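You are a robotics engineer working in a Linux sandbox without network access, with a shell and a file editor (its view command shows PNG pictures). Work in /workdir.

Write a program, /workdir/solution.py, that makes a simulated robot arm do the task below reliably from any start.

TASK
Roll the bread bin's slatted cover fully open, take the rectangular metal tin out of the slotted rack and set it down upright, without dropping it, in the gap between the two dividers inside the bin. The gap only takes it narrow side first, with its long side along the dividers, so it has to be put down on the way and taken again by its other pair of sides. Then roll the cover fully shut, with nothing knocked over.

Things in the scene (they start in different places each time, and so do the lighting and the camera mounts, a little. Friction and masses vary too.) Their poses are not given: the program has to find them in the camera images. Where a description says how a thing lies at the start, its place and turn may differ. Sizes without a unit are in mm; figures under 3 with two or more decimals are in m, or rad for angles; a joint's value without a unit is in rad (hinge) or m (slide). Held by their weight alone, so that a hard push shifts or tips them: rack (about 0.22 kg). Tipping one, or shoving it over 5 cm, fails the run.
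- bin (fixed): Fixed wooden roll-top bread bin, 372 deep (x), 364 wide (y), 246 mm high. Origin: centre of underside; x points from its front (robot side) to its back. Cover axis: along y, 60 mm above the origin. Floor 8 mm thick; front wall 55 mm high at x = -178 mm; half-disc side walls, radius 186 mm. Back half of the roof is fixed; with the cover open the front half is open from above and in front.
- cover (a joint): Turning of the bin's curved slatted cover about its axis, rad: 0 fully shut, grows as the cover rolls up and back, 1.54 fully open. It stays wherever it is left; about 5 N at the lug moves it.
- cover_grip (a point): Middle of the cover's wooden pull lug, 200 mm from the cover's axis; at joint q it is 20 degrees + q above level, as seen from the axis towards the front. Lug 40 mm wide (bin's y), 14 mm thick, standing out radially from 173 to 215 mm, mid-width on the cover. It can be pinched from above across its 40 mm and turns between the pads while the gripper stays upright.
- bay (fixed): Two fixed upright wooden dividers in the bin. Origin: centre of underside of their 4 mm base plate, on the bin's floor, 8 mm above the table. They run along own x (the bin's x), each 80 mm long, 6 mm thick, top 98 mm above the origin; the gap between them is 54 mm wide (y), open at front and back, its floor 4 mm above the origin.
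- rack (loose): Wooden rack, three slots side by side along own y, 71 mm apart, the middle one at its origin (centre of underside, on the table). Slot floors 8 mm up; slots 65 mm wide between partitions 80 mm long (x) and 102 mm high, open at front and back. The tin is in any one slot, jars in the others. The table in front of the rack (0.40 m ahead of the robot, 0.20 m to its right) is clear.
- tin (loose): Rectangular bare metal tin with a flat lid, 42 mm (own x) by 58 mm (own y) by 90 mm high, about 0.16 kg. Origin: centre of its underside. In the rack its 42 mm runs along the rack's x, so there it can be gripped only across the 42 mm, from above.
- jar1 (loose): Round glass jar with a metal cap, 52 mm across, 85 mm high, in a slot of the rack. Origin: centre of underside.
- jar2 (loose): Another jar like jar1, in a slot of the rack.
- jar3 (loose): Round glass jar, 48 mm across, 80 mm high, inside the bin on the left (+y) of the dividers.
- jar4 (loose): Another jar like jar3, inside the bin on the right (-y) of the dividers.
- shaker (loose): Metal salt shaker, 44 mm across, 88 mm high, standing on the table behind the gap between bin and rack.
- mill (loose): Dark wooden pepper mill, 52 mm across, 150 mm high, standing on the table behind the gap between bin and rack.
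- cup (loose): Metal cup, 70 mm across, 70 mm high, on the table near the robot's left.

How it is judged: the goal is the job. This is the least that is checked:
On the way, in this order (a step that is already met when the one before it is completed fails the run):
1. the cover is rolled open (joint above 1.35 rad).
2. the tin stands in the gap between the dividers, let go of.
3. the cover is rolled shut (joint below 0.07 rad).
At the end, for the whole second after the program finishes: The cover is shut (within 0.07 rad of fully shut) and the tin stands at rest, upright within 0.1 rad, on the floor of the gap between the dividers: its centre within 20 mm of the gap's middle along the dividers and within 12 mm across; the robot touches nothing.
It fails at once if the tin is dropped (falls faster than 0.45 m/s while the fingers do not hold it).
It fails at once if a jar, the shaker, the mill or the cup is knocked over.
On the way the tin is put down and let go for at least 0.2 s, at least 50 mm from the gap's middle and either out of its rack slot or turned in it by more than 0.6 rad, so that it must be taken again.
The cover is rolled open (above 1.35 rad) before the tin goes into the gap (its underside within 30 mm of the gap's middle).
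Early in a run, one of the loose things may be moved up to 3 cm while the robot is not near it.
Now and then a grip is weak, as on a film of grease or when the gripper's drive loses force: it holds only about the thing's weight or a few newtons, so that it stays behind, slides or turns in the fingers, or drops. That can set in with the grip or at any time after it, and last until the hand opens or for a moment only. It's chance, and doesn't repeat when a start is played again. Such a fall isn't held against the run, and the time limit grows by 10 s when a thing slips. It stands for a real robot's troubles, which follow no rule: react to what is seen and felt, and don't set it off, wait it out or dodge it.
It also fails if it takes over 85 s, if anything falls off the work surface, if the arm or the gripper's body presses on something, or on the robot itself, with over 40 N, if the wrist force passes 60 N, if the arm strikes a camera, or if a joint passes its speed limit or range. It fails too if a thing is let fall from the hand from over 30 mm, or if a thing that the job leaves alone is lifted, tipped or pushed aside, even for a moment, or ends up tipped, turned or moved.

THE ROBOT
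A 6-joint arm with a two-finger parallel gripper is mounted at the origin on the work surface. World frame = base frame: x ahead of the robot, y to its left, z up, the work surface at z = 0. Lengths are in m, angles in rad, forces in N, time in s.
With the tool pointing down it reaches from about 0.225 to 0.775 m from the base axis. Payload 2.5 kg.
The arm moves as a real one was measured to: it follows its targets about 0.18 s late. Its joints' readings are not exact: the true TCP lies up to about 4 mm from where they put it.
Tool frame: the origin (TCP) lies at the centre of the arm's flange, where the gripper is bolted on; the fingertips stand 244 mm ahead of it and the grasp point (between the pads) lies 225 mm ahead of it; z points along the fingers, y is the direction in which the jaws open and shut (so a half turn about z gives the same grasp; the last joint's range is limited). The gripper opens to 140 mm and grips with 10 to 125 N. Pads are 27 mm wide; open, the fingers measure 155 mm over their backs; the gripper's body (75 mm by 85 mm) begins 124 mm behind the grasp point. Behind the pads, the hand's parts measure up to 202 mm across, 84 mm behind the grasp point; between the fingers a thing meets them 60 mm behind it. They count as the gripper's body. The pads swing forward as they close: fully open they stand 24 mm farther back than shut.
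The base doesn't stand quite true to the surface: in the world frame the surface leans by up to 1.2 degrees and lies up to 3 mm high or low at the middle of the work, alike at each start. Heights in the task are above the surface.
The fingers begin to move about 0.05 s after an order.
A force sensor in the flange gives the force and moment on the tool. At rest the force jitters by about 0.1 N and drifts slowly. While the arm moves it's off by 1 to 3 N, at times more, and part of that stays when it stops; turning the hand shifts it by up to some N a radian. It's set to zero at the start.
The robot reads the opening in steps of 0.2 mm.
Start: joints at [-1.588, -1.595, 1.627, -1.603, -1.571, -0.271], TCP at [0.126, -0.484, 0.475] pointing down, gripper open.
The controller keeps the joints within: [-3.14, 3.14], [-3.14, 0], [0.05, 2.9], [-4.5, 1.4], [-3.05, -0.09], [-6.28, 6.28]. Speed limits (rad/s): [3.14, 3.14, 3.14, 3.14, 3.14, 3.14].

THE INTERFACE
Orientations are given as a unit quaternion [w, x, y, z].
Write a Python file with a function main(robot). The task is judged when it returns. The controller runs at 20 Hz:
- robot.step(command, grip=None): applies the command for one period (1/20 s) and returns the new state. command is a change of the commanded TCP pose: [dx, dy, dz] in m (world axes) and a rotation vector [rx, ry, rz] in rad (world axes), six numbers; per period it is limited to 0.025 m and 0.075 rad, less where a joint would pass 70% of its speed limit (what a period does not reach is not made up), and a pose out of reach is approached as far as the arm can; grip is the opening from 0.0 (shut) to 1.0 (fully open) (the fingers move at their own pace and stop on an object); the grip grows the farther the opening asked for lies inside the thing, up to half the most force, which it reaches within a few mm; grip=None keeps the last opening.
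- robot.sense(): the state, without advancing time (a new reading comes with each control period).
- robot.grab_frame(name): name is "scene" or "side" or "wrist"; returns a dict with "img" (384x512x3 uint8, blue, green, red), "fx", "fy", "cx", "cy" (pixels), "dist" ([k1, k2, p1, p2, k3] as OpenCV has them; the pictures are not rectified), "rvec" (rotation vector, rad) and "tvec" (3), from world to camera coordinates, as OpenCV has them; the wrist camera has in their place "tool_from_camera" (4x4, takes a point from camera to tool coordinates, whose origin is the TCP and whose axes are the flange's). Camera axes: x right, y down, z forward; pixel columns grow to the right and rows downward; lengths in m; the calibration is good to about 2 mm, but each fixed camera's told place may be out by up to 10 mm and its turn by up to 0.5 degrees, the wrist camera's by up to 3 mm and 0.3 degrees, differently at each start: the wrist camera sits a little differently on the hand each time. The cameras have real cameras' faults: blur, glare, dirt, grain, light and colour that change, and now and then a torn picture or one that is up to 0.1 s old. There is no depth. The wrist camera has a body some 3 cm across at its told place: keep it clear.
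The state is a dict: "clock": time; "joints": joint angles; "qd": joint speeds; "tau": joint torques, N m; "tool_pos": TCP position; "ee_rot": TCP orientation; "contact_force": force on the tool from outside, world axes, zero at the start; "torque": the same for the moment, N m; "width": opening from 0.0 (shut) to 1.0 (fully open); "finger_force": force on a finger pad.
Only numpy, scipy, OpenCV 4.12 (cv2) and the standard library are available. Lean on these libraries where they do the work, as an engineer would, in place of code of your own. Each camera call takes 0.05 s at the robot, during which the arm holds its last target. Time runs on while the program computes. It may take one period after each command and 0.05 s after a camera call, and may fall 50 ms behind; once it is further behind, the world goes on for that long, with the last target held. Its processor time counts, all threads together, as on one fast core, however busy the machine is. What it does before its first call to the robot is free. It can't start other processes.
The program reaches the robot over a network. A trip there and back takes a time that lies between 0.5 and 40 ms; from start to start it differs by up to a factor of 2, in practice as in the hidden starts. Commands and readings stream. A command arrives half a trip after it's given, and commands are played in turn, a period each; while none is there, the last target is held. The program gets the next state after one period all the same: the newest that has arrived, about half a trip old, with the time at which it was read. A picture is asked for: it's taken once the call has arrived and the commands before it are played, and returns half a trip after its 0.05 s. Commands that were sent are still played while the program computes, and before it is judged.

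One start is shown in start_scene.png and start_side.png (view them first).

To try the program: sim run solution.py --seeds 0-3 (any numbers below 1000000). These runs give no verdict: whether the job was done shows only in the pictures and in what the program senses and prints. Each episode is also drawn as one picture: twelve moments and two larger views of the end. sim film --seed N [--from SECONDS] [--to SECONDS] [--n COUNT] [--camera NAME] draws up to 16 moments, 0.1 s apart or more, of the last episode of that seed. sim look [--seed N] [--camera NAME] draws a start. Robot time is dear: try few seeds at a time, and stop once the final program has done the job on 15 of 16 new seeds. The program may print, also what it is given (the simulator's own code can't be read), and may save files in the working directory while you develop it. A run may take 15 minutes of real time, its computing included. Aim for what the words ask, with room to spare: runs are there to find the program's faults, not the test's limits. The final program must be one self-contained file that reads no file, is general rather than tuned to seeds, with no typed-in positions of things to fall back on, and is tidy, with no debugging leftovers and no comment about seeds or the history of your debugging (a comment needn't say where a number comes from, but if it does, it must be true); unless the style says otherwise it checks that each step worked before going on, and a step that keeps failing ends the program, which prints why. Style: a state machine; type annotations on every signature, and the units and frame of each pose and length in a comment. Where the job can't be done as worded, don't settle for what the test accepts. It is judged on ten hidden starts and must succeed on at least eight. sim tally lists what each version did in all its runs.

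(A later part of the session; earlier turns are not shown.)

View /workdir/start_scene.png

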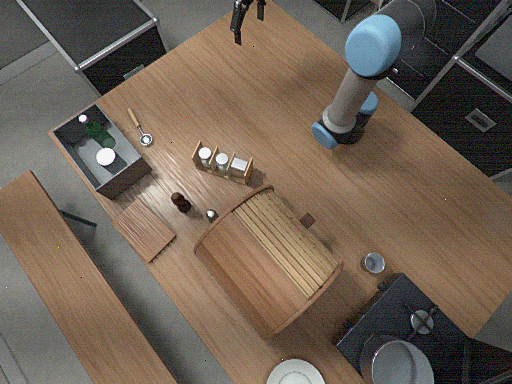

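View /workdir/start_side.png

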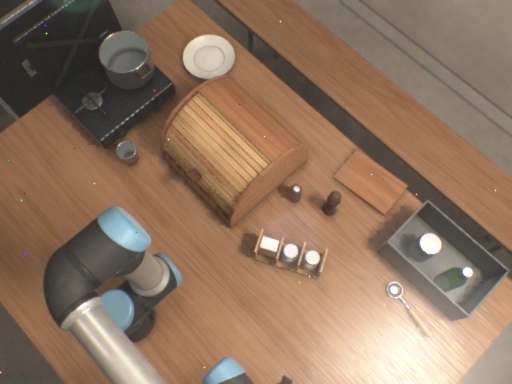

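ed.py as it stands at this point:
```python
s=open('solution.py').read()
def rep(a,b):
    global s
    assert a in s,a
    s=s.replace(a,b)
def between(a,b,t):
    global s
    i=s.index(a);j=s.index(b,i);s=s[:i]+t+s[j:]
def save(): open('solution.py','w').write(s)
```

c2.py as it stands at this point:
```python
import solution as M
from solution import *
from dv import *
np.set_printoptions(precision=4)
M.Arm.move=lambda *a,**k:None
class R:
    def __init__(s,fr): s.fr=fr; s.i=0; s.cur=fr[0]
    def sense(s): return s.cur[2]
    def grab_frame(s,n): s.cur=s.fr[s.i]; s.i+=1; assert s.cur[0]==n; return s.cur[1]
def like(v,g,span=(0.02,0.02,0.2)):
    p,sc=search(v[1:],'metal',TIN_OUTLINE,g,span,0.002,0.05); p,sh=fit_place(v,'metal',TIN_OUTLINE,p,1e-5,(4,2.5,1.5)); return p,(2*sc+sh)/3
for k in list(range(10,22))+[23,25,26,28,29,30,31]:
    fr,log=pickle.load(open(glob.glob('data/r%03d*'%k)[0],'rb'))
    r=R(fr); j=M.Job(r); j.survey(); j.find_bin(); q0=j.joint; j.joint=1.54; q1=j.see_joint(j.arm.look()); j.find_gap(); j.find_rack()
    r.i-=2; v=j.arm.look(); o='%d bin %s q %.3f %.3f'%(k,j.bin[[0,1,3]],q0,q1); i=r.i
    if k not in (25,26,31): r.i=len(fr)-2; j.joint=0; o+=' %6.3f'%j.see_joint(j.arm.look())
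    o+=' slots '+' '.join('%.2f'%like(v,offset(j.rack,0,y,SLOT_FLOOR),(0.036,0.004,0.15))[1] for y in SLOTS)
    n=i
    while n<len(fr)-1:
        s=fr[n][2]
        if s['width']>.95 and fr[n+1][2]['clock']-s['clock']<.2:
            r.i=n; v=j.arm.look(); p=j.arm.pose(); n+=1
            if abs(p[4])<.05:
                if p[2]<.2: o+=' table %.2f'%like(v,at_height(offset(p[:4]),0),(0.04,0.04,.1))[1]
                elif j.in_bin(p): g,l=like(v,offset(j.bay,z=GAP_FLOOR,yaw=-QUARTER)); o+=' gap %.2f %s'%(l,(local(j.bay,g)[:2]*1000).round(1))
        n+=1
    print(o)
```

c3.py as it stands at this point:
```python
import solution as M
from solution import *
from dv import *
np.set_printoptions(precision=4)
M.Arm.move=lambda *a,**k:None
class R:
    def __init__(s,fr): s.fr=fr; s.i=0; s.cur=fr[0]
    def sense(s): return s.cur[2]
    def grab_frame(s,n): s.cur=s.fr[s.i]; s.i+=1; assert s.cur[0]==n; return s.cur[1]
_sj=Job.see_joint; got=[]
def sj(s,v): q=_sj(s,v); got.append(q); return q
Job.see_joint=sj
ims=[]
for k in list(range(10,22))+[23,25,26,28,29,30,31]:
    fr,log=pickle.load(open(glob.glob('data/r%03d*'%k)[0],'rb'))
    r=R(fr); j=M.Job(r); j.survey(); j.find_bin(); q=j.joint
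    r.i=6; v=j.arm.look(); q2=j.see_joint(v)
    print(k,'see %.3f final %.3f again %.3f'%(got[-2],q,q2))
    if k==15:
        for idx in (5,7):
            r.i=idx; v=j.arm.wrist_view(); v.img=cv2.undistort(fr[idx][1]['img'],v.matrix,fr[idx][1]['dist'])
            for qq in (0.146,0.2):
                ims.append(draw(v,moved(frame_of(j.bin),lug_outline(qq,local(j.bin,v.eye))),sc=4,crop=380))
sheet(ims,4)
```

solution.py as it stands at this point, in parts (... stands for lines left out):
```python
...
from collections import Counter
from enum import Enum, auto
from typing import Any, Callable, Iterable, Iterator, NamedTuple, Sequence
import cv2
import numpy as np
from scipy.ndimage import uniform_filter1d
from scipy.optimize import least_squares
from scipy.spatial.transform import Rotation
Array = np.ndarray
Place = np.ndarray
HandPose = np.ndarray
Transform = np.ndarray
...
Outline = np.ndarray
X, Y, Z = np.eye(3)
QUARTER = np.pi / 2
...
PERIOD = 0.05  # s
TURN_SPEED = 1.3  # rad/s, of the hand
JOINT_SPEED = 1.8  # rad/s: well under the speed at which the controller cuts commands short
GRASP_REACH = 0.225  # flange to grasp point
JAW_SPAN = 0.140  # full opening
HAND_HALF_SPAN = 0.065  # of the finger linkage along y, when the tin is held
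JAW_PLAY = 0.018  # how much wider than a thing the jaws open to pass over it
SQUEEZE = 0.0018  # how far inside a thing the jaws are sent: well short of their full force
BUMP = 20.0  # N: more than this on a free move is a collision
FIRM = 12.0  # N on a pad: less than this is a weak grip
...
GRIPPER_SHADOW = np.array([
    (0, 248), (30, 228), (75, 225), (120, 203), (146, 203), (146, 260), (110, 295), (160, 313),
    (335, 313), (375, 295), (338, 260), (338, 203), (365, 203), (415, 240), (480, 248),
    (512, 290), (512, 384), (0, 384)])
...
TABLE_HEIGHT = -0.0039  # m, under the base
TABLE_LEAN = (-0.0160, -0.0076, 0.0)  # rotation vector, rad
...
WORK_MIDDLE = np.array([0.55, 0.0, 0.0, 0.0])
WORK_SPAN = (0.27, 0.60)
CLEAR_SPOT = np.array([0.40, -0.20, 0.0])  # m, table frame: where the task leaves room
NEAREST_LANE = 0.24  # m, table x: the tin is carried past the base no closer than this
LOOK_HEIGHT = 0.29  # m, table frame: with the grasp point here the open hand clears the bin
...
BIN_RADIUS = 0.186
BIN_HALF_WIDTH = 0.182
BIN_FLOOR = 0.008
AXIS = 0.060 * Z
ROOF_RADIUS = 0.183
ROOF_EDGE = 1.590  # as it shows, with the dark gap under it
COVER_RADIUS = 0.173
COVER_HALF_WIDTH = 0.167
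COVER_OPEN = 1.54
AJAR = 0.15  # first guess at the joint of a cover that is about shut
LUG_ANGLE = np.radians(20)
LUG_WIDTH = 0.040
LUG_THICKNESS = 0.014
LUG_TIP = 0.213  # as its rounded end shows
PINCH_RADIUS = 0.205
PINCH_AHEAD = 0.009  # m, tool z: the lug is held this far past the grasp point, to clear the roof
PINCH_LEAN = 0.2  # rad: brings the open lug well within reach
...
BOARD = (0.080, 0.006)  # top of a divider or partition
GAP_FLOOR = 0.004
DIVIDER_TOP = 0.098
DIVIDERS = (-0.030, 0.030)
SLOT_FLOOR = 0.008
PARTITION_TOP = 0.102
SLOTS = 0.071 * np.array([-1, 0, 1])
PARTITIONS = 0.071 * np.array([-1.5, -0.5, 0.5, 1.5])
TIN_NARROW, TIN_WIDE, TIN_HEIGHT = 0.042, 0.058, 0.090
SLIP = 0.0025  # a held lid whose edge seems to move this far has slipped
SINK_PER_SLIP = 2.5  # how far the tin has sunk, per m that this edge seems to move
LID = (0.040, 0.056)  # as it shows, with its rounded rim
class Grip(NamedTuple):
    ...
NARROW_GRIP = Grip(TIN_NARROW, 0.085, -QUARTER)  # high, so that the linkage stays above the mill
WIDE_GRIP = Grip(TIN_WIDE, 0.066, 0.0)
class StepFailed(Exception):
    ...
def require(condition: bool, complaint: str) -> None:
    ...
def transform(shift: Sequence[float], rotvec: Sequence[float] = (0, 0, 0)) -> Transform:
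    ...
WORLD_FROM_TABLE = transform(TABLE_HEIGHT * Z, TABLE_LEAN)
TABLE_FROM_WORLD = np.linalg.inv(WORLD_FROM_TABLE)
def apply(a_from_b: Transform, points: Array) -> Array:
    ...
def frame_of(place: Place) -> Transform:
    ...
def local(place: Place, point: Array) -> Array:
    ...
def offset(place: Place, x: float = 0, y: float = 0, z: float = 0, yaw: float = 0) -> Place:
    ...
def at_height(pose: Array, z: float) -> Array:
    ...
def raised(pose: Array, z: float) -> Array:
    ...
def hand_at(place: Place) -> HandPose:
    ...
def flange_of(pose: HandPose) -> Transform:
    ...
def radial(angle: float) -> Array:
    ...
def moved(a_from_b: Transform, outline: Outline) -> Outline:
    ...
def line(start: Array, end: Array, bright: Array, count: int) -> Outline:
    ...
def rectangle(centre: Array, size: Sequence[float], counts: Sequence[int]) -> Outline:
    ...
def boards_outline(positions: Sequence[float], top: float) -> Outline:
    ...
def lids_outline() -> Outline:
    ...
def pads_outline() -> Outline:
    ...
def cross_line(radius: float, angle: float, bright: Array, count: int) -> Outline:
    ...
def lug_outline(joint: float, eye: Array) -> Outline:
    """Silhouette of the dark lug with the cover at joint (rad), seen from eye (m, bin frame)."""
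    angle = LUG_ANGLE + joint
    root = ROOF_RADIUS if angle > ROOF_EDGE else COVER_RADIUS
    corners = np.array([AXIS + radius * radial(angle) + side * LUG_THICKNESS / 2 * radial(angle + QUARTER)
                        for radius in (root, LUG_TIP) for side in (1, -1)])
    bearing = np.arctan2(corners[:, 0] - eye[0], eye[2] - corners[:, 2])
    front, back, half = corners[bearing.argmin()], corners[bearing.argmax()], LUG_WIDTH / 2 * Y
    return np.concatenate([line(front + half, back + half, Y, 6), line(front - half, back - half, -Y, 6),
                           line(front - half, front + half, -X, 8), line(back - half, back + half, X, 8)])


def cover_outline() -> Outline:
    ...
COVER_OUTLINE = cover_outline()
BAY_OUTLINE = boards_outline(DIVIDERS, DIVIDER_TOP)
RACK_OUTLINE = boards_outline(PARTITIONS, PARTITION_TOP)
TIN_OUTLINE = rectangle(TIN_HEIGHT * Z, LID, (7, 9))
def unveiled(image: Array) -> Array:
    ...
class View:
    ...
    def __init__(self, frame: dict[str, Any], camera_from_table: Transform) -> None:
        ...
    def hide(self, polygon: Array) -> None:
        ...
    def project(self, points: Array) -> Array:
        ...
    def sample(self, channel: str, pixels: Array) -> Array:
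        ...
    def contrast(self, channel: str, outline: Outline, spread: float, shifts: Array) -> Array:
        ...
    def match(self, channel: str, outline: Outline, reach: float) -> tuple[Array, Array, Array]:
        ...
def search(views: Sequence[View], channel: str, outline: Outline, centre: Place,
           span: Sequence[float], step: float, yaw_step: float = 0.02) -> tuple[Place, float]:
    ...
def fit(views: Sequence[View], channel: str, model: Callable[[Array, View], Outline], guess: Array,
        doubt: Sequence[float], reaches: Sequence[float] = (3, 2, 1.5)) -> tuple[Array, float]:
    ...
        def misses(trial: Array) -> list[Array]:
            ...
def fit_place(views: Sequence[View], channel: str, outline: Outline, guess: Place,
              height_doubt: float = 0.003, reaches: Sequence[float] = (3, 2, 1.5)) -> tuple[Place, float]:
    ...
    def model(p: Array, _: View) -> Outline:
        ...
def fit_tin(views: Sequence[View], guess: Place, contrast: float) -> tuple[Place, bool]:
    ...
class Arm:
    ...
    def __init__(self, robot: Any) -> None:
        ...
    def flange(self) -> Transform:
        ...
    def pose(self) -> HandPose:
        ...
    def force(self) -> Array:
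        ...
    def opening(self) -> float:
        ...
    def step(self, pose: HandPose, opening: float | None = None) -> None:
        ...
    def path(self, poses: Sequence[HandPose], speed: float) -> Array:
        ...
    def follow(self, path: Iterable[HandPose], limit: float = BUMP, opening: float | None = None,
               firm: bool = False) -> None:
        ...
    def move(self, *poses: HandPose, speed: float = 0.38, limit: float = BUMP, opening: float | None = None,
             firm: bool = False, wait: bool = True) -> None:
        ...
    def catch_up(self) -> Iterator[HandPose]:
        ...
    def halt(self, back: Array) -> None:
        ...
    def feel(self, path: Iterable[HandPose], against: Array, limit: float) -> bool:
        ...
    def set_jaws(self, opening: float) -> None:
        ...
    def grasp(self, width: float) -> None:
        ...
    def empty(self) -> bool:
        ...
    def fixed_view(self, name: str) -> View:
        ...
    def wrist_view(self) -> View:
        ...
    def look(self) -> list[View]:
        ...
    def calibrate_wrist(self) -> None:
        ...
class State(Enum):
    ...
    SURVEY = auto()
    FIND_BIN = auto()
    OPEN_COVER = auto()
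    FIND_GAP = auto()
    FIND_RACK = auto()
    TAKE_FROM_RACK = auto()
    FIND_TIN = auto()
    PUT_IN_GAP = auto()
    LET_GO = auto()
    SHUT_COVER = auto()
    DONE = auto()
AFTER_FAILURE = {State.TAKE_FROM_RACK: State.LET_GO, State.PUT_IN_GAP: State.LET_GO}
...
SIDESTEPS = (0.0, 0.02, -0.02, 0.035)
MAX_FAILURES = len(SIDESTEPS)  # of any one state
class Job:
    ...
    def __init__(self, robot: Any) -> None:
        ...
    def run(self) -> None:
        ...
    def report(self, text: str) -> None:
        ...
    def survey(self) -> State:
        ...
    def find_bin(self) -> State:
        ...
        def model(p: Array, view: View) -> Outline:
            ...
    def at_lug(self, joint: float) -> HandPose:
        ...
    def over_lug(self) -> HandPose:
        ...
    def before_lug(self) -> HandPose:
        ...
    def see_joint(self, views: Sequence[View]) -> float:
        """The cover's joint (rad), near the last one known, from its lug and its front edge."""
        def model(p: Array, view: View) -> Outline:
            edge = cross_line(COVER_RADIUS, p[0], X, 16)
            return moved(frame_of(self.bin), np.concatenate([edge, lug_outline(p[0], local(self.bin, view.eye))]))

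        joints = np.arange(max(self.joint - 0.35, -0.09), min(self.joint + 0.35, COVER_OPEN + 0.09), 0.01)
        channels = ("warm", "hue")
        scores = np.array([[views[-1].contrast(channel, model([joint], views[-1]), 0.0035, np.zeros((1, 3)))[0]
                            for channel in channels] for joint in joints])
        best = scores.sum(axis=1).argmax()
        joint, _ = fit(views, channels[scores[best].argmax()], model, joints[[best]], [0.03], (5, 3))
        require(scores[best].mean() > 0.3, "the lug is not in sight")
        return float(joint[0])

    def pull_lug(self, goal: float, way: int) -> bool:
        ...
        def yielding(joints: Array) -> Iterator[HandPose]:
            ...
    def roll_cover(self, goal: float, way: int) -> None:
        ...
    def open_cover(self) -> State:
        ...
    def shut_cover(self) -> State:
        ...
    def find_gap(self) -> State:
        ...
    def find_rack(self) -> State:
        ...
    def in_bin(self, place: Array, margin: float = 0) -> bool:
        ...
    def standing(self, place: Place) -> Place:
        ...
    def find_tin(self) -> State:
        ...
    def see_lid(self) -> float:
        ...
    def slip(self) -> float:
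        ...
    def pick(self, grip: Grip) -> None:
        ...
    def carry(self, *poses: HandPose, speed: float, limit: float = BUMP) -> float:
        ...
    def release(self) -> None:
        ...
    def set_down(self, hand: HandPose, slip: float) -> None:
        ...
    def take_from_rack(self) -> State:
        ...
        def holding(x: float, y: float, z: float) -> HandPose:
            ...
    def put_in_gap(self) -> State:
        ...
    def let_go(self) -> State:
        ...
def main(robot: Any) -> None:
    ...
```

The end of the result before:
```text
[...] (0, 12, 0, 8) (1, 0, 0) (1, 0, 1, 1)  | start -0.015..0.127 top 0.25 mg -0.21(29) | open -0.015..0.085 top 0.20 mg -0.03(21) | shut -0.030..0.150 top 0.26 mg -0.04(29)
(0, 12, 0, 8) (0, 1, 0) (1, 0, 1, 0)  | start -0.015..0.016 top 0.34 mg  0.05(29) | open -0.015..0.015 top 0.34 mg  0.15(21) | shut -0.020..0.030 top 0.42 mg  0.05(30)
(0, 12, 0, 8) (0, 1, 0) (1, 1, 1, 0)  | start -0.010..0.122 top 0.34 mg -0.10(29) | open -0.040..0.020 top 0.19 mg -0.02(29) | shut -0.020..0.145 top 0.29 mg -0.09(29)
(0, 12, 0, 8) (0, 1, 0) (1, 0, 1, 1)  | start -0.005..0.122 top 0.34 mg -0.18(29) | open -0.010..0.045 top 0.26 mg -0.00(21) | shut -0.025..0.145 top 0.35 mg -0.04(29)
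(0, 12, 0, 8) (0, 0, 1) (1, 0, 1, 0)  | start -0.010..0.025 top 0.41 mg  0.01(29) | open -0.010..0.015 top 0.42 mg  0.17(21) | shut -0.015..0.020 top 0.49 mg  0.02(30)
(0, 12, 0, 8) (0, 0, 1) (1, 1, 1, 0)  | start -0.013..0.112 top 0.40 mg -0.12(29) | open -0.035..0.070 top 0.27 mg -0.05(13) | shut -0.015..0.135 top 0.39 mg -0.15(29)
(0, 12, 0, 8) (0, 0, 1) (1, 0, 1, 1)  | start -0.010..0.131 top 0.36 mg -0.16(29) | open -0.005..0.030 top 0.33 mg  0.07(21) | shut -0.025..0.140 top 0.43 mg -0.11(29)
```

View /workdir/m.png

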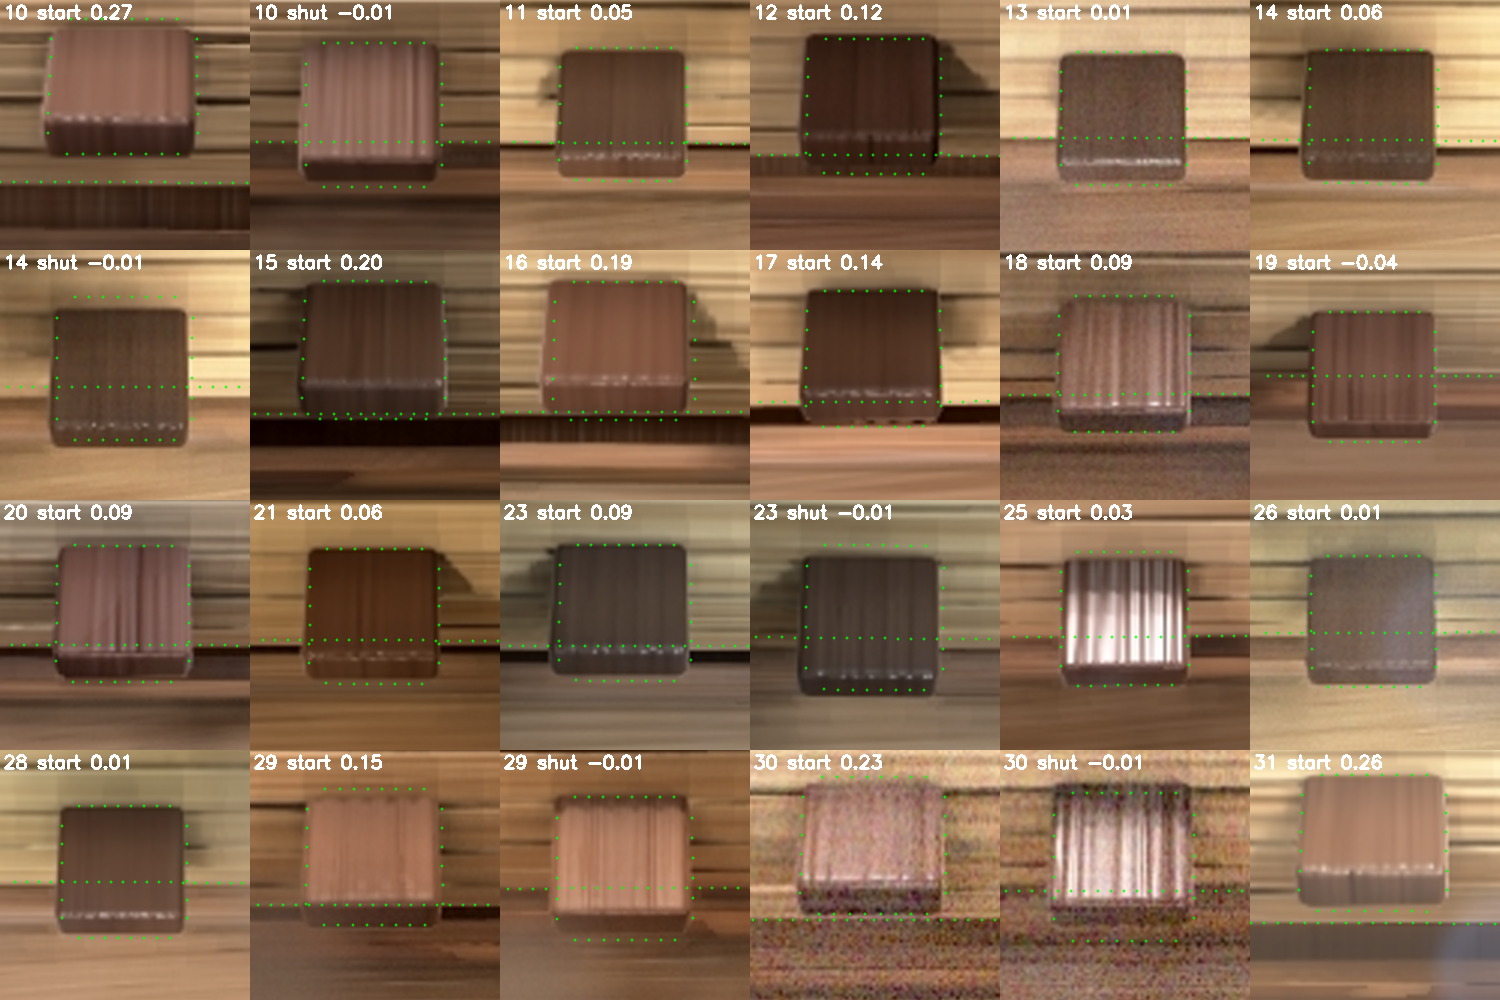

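```bash
cd /workdir && cat > tidy8.py <<'EOF'
from ed import *
rep('''    """Silhouette of the dark lug with the cover at joint (rad), seen from eye (m, bin frame)."""
''','''    """Silhouette of the dark lug with the cover at joint (rad), seen from eye (m, bin frame).

    Its front edge counts for little, as it may be lost against the dark slit under the cover.
    """
''')
rep("line(front - half, front + half, -X, 8), line(back - half, back + half, X, 8)", "line(front - half, front + half, -X, 4), line(back - half, back + half, X, 16)")
rep("edge = cross_line(COVER_RADIUS, p[0], X, 16)", "edge = cross_line(COVER_RADIUS, p[0], X, 8)")
rep("views[-1]), 0.0035, np.zeros", "views[-1]), 0.002, np.zeros")
rep("joints[[best]], [0.03], (5, 3))", "joints[[best]], [0.03], (3, 2))")
rep("require(scores[best].mean() > 0.3,", "require(scores[best].mean() > 0.25,")
save()
EOF
python3 tidy8.py; python3 c2.py | cut -c1-62; python3 c3.py | tr '\n' ';'; echo; python3 census.py | cut -c1-64;  awk 'length>115{print FNR": "length}' solution.py
```

```text
10 bin [0.5915 0.1339 0.0305] q 0.276 1.545 -0.010 slots 0.99 
11 bin [ 0.6417  0.1365 -0.0963] q 0.052 1.546 -0.002 slots 0.
12 bin [ 0.652   0.1821 -0.044 ] q 0.131 1.535 -0.023 slots 0.
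13 bin [ 0.5822  0.2282 -0.0264] q 0.013 1.544 -0.006 slots 0.
14 bin [ 0.6763  0.1325 -0.1063] q 0.063 1.525 -0.039 slots 0.
15 bin [ 0.6719  0.1386 -0.0758] q 0.197 1.532 -0.025 slots 1.
16 bin [ 0.5516  0.2784 -0.0435] q 0.193 1.531 -0.038 slots 0.
17 bin [ 0.7092  0.1481 -0.081 ] q 0.137 1.530 -0.032 slots 0.
18 bin [0.6105 0.1107 0.0897] q 0.091 1.547 -0.009 slots 0.49 
19 bin [ 0.6439  0.1933 -0.028 ] q -0.042 1.530 -0.037 slots 0
20 bin [ 0.6443  0.1783 -0.1112] q 0.088 1.539 -0.014 slots 0.
21 bin [ 0.6925  0.1798 -0.0279] q 0.058 1.530 -0.033 slots 0.
23 bin [ 0.5283  0.236  -0.0337] q 0.094 1.528 -0.039 slots 0.
25 bin [ 0.6745  0.1903 -0.0727] q 0.044 1.551 slots 0.39 0.55
26 bin [ 0.6269  0.235  -0.0751] q 0.006 1.544 slots 0.95 0.46
28 bin [ 0.6192  0.0974 -0.0536] q 0.007 1.540 -0.009 slots 1.
29 bin [0.602  0.1003 0.0053] q 0.148 1.548 -0.007 slots 0.52 
30 bin [0.5622 0.212  0.0064] q 0.229 1.555  0.015 slots 0.46 
31 bin [ 0.6511  0.2204 -0.0267] q 0.256 1.544 slots 0.43 0.52
10 see 0.258 final 0.276 again 0.258;11 see 0.046 final 0.052 again 0.050;12 see 0.132 final 0.131 again 0.135;13 see 0.013 final 0.013 again 0.014;14 see 0.065 final 0.063 again 0.066;15 see 0.197 final 0.197 again 0.200;16 see 0.194 final 0.193 again 0.195;17 see 0.144 final 0.137 again 0.148;18 see 0.077 final 0.091 again 0.078;19 see -0.040 final -0.042 again -0.036;20 see 0.092 final 0.088 again 0.092;21 see 0.059 final 0.058 again 0.061;23 see 0.096 final 0.094 again 0.097;25 see 0.016 final 0.044 again 0.012;26 see 0.013 final 0.006 again 0.006;28 see 0.010 final 0.007 again 0.012;29 see 0.128 final 0.148 again 0.129;30 see 0.225 final 0.229 again 0.225;31 see 0.255 final 0.256 again 0.255;
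10 s0.81 f1.00 s0.70 s0.95 | s0.89 f0.98 f0.57 f0.76 | f0.47 | s
11 s0.96 f1.00 s0.78 s0.96 | s0.80 f0.77 f0.47 f0.85 | f0.57 | s
12 s0.95 f1.00 s0.87 s0.96 | s0.97 f1.00 f0.55 f0.98 | f0.45 | s
13 s0.81 f1.00 s0.88 s0.94 | s0.90 f1.00 f0.53 f0.77 | f0.68 | s
14 s0.98 f1.00 s0.92 s0.93 | s0.90 f0.98 f0.47 f0.86 | f0.68 | s
15 s0.78 f1.00 s0.69 s0.97 | s0.94 f0.98 f0.55 f0.93 | f0.68 | s
16 s0.78 f1.00 s0.81 s0.97 | s0.95 f1.00 f0.47 f0.96 | f0.60 | s
17 s0.96 f1.00 s0.65 s0.93 | s0.92 f0.98 f0.82 f0.87 | f0.57 | s
18 s0.78 f1.00 s0.76 s0.91 | s0.87 f0.98 f0.50 f0.61 | f0.60 | s
19 s0.84 f1.00 s0.77 s0.73 | s0.90 f0.96 f0.57 f0.68 | f0.72 | s
20 s0.74 f1.00 s0.78 s0.98 | s0.89 f0.87 f0.68 f0.81 | f0.78 | s
21 s0.79 f1.00 s0.72 s0.80 | s0.89 f1.00 f0.65 f0.98 | f0.15 | s
23 s0.89 f1.00 s0.83 s0.94 | s0.87 f1.00 f0.40 f0.99 | f0.75 | s
25 s0.78 f1.00 s0.83 s0.92 | s0.88 f0.67 f0.78 f0.61 | f0.55 | s
26 s0.88 f1.00 s0.91 s0.84 | s0.95 f0.96 f0.80 f0.88 | f0.57 | s
28 s0.87 f1.00 s0.96 s0.96 | s0.93 f1.00 f0.62 f0.92 | f0.82 | s
29 s0.94 f1.00 s0.65 s0.90 | s0.85 f0.96 f0.45 f0.55 | f0.53 | s
30 s0.84 f1.00 s0.74 s0.95 | s0.88 f0.79 f0.50 f0.49 | f0.53 | s
31 s0.90 f1.00 s0.74 s0.93 | s0.87 f0.98 f0.68 f0.95 | f0.72 | s
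```

```bash
cd /workdir && md5sum solution.py && sim run solution.py --seeds 500-507 > v500.txt; grep -v "s  [A-Z_]*$\|printed:" v500.txt
```

```text
3be6f813a7609d6024e2f91f5604d625  solution.py
seed 500: ran (46.66 s, 0.87 s of it while the program computed)
  peaks (forces smoothed over 0.04 s; joint_speed as a share of its limit): {'wrist_N': 13.22, 'joint_speed': 0.57}
     45.4 s  done: the tin stands in the gap and the cover is shut
seed 501: ran (49.53 s, 1.02 s of it while the program computed)
  peaks (forces smoothed over 0.04 s; joint_speed as a share of its limit): {'wrist_N': 12.62, 'joint_speed': 0.58}
     28.1 s  PUT_IN_GAP failed: the grip has gone weak
     48.2 s  done: the tin stands in the gap and the cover is shut
seed 502: ran (46.47 s, 0.94 s of it while the program computed)
  peaks (forces smoothed over 0.04 s; joint_speed as a share of its limit): {'wrist_N': 17.05, 'joint_speed': 0.51}
     45.2 s  done: the tin stands in the gap and the cover is shut
seed 503: ran (45.15 s, 0.92 s of it while the program computed)
  peaks (forces smoothed over 0.04 s; joint_speed as a share of its limit): {'wrist_N': 17.25, 'joint_speed': 0.55}
     21.8 s  TAKE_FROM_RACK failed: the tin has slipped in the fingers
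     43.9 s  done: the tin stands in the gap and the cover is shut
seed 504: ran (45.54 s, 0.81 s of it while the program computed)
  peaks (forces smoothed over 0.04 s; joint_speed as a share of its limit): {'wrist_N': 18.05, 'joint_speed': 0.56}
     44.2 s  done: the tin stands in the gap and the cover is shut
seed 505: ran (46.68 s, 0.99 s of it while the program computed)
  peaks (forces smoothed over 0.04 s; joint_speed as a share of its limit): {'wrist_N': 19.84, 'joint_speed': 0.58}
     45.4 s  done: the tin stands in the gap and the cover is shut
seed 506: ran (46.2 s, 0.82 s of it while the program computed)
  peaks (forces smoothed over 0.04 s; joint_speed as a share of its limit): {'wrist_N': 16.27, 'joint_speed': 0.55}
     44.9 s  done: the tin stands in the gap and the cover is shut
seed 507: ran (49.28 s, 0.82 s of it while the program computed)
  peaks (forces smoothed over 0.04 s; joint_speed as a share of its limit): {'wrist_N': 15.26, 'joint_speed': 0.54}
     28.3 s  PUT_IN_GAP failed: the grip has gone weak
     48.0 s  done: the tin stands in the gap and the cover is shut
seed 500 drawn, picture: /workdir/pics/film_76_500.png
seed 501 drawn, picture: /workdir/pics/film_76_501.png
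seed 502 drawn, picture: /workdir/pics/film_76_502.png
seed 503 drawn, picture: /workdir/pics/film_76_503.png
seed 504 drawn, picture: /workdir/pics/film_76_504.png
seed 505 drawn, picture: /workdir/pics/film_76_505.png
seed 506 drawn, picture: /workdir/pics/film_76_506.png
seed 507 drawn, picture: /workdir/pics/film_76_507.png
8 run
```

```bash
cd /workdir && sim run solution.py --seeds 508-515 > v508.txt; grep -v "s  [A-Z_]*$\|printed:" v508.txt
```

```text
seed 508: ran (55.1 s, 0.8 s of it while the program computed)
  peaks (forces smoothed over 0.04 s; joint_speed as a share of its limit): {'wrist_N': 19.5, 'joint_speed': 0.57}
     19.5 s  TAKE_FROM_RACK failed: the grip has gone weak
     33.7 s  PUT_IN_GAP failed: the tin has slipped in the fingers
     53.8 s  done: the tin stands in the gap and the cover is shut
seed 509: ran (46.0 s, 0.76 s of it while the program computed)
  peaks (forces smoothed over 0.04 s; joint_speed as a share of its limit): {'wrist_N': 18.34, 'joint_speed': 0.57}
     44.7 s  done: the tin stands in the gap and the cover is shut
seed 510: ran (46.05 s, 0.78 s of it while the program computed)
  peaks (forces smoothed over 0.04 s; joint_speed as a share of its limit): {'wrist_N': 16.52, 'joint_speed': 0.58}
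     44.8 s  done: the tin stands in the gap and the cover is shut
seed 511: ran (45.68 s, 0.86 s of it while the program computed)
  peaks (forces smoothed over 0.04 s; joint_speed as a share of its limit): {'wrist_N': 17.59, 'joint_speed': 0.48}
     44.4 s  done: the tin stands in the gap and the cover is shut
seed 512: ran (46.34 s, 1.06 s of it while the program computed)
  peaks (forces smoothed over 0.04 s; joint_speed as a share of its limit): {'wrist_N': 16.64, 'joint_speed': 0.56}
     45.0 s  done: the tin stands in the gap and the cover is shut
seed 513: ran (45.08 s, 1.05 s of it while the program computed)
  peaks (forces smoothed over 0.04 s; joint_speed as a share of its limit): {'wrist_N': 18.43, 'joint_speed': 0.56}
     43.8 s  done: the tin stands in the gap and the cover is shut
seed 514: ran (45.69 s, 0.81 s of it while the program computed)
  peaks (forces smoothed over 0.04 s; joint_speed as a share of its limit): {'wrist_N': 14.18, 'joint_speed': 0.56}
     44.4 s  done: the tin stands in the gap and the cover is shut
seed 515: ran (45.73 s, 0.86 s of it while the program computed)
  peaks (forces smoothed over 0.04 s; joint_speed as a share of its limit): {'wrist_N': 17.21, 'joint_speed': 0.57}
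     44.4 s  done: the tin stands in the gap and the cover is shut
seed 508 drawn, picture: /workdir/pics/film_84_508.png
seed 509 drawn, picture: /workdir/pics/film_84_509.png
seed 510 drawn, picture: /workdir/pics/film_84_510.png
seed 511 drawn, picture: /workdir/pics/film_84_511.png
seed 512 drawn, picture: /workdir/pics/film_84_512.png
seed 513 drawn, picture: /workdir/pics/film_84_513.png
seed 514 drawn, picture: /workdir/pics/film_84_514.png
seed 515 drawn, picture: /workdir/pics/film_84_515.png
8 run
```

```bash
cd /workdir && cat > chk.py <<'EOF'
import re,subprocess,cv2,numpy as np,glob
txt=open('v500.txt').read()+open('v508.txt').read(); A=[];B=[]
for m in re.finditer(r'seed (\d+): ran.*?([\d.]+) s  SHUT_COVER',txt,re.S):
    s,t=m.group(1),float(m.group(2))
    o=subprocess.run(f'sim film --seed {s} --from {t-0.1:.1f} --to {t:.1f} --n 2 --camera wrist',shell=True,capture_output=True,text=True).stdout
    im=cv2.imread(o.split()[-1]); w=im.shape[0]*4//3; im=cv2.resize(im[:,:w],(400,300))
    A.append(cv2.putText(im,s,(340,20),0,.7,(0,255,0),2))
    f=cv2.imread(glob.glob(f'pics/film_*_{s}.png')[0])[675:,600:]
    B.append(cv2.putText(cv2.resize(f[20:400,100:560],(460,380)),s,(400,20),0,.7,(0,255,0),2))
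for n,L in (('a.png',A),('b.png',B)): cv2.imwrite(n,np.vstack([np.hstack(L[i:i+4]) for i in range(0,16,4)]))
EOF
python3 chk.py; sim tally | tail -40; md5sum solution.py
```

View /workdir/a.png

View /workdir/b.png

```text
versions 1-10: 24 runs
version 11, dev.py: 1 runs, on seeds 1; peak wrist force 16 N, highest fall 0 mm, largest shift of a thing to be left alone 0 mm
version 12, solution.py: 10 runs, on seeds 100-109; peak wrist force 18 N, highest fall 0 mm, largest shift of a thing to be left alone 0 mm
version 13, dev.py: 1 runs, on seeds 109; peak wrist force 18 N, highest fall 0 mm, largest shift of a thing to be left alone 0 mm
version 14, dev.py: 1 runs, on seeds 109; peak wrist force 17 N, highest fall 0 mm, largest shift of a thing to be left alone 0 mm
version 15, solution.py: 8 runs, on seeds 200-207; peak wrist force 25 N, highest fall 0 mm, largest shift of a thing to be left alone 0 mm
version 16, dev.py: 2 runs, on seeds 200,205; peak wrist force 16 N, highest fall 0 mm, largest shift of a thing to be left alone 0 mm
version 17, dev.py: 1 runs, on seeds 205; peak wrist force 21 N, highest fall 0 mm, largest shift of a thing to be left alone 0 mm
version 18, solution.py: 8 runs, on seeds 300-307; peak wrist force 20 N, highest fall 0 mm, largest shift of a thing to be left alone 0 mm
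version 19, dev.py: 1 runs, on seeds 300; peak wrist force 18 N, highest fall 0 mm, largest shift of a thing to be left alone 0 mm
version 20, solution.py: 8 runs, on seeds 400-407; peak wrist force 26 N, highest fall 0 mm, largest shift of a thing to be left alone 0 mm
version 21, dev.py: 3 runs, on seeds 400,406-407; peak wrist force 19 N, highest fall 0 mm, largest shift of a thing to be left alone 0 mm
version 22, solution.py as it stands: 16 runs, on seeds 500-515; peak wrist force 20 N, highest fall 0 mm, largest shift of a thing to be left alone 0 mm
3be6f813a7609d6024e2f91f5604d625  solution.py
```

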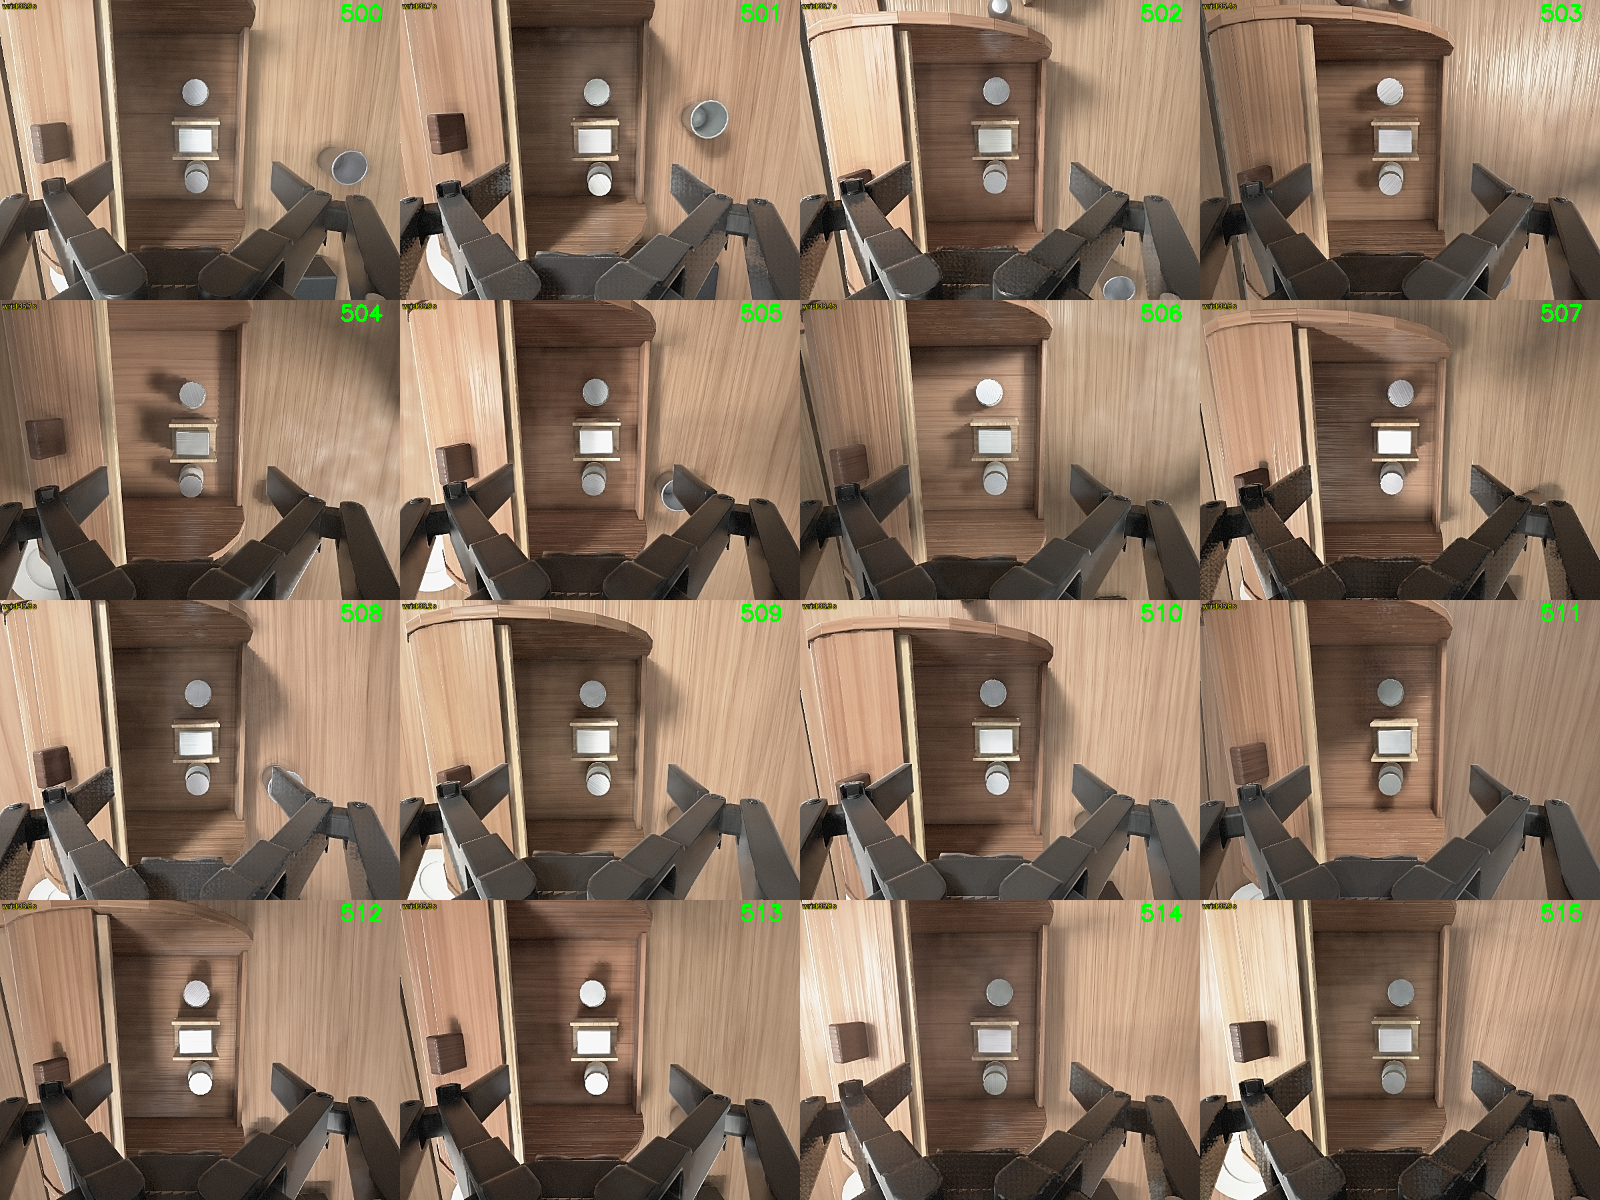

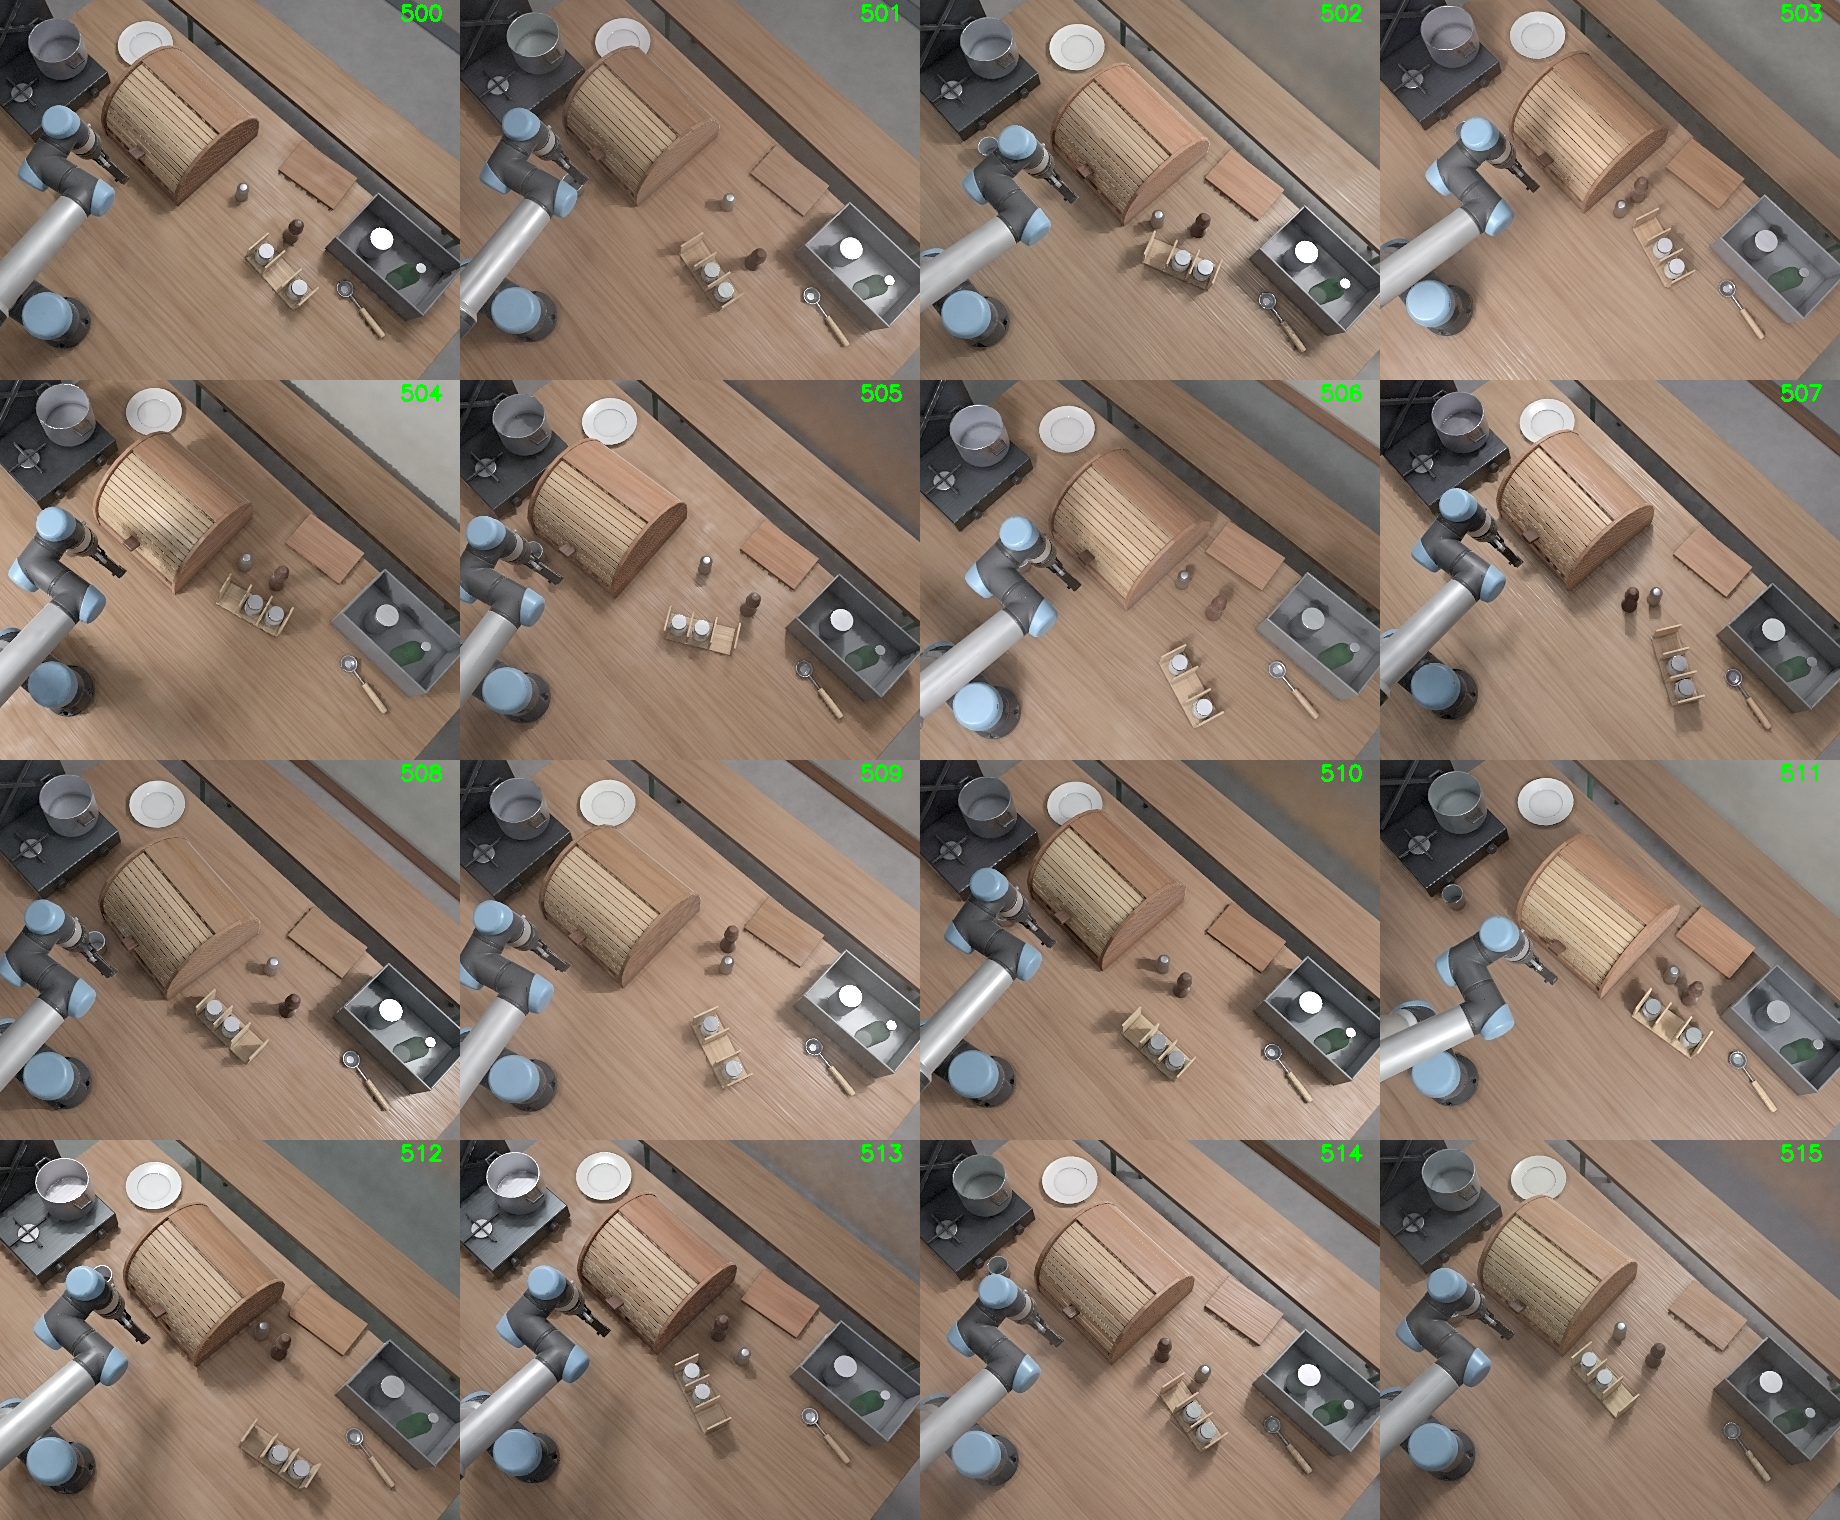

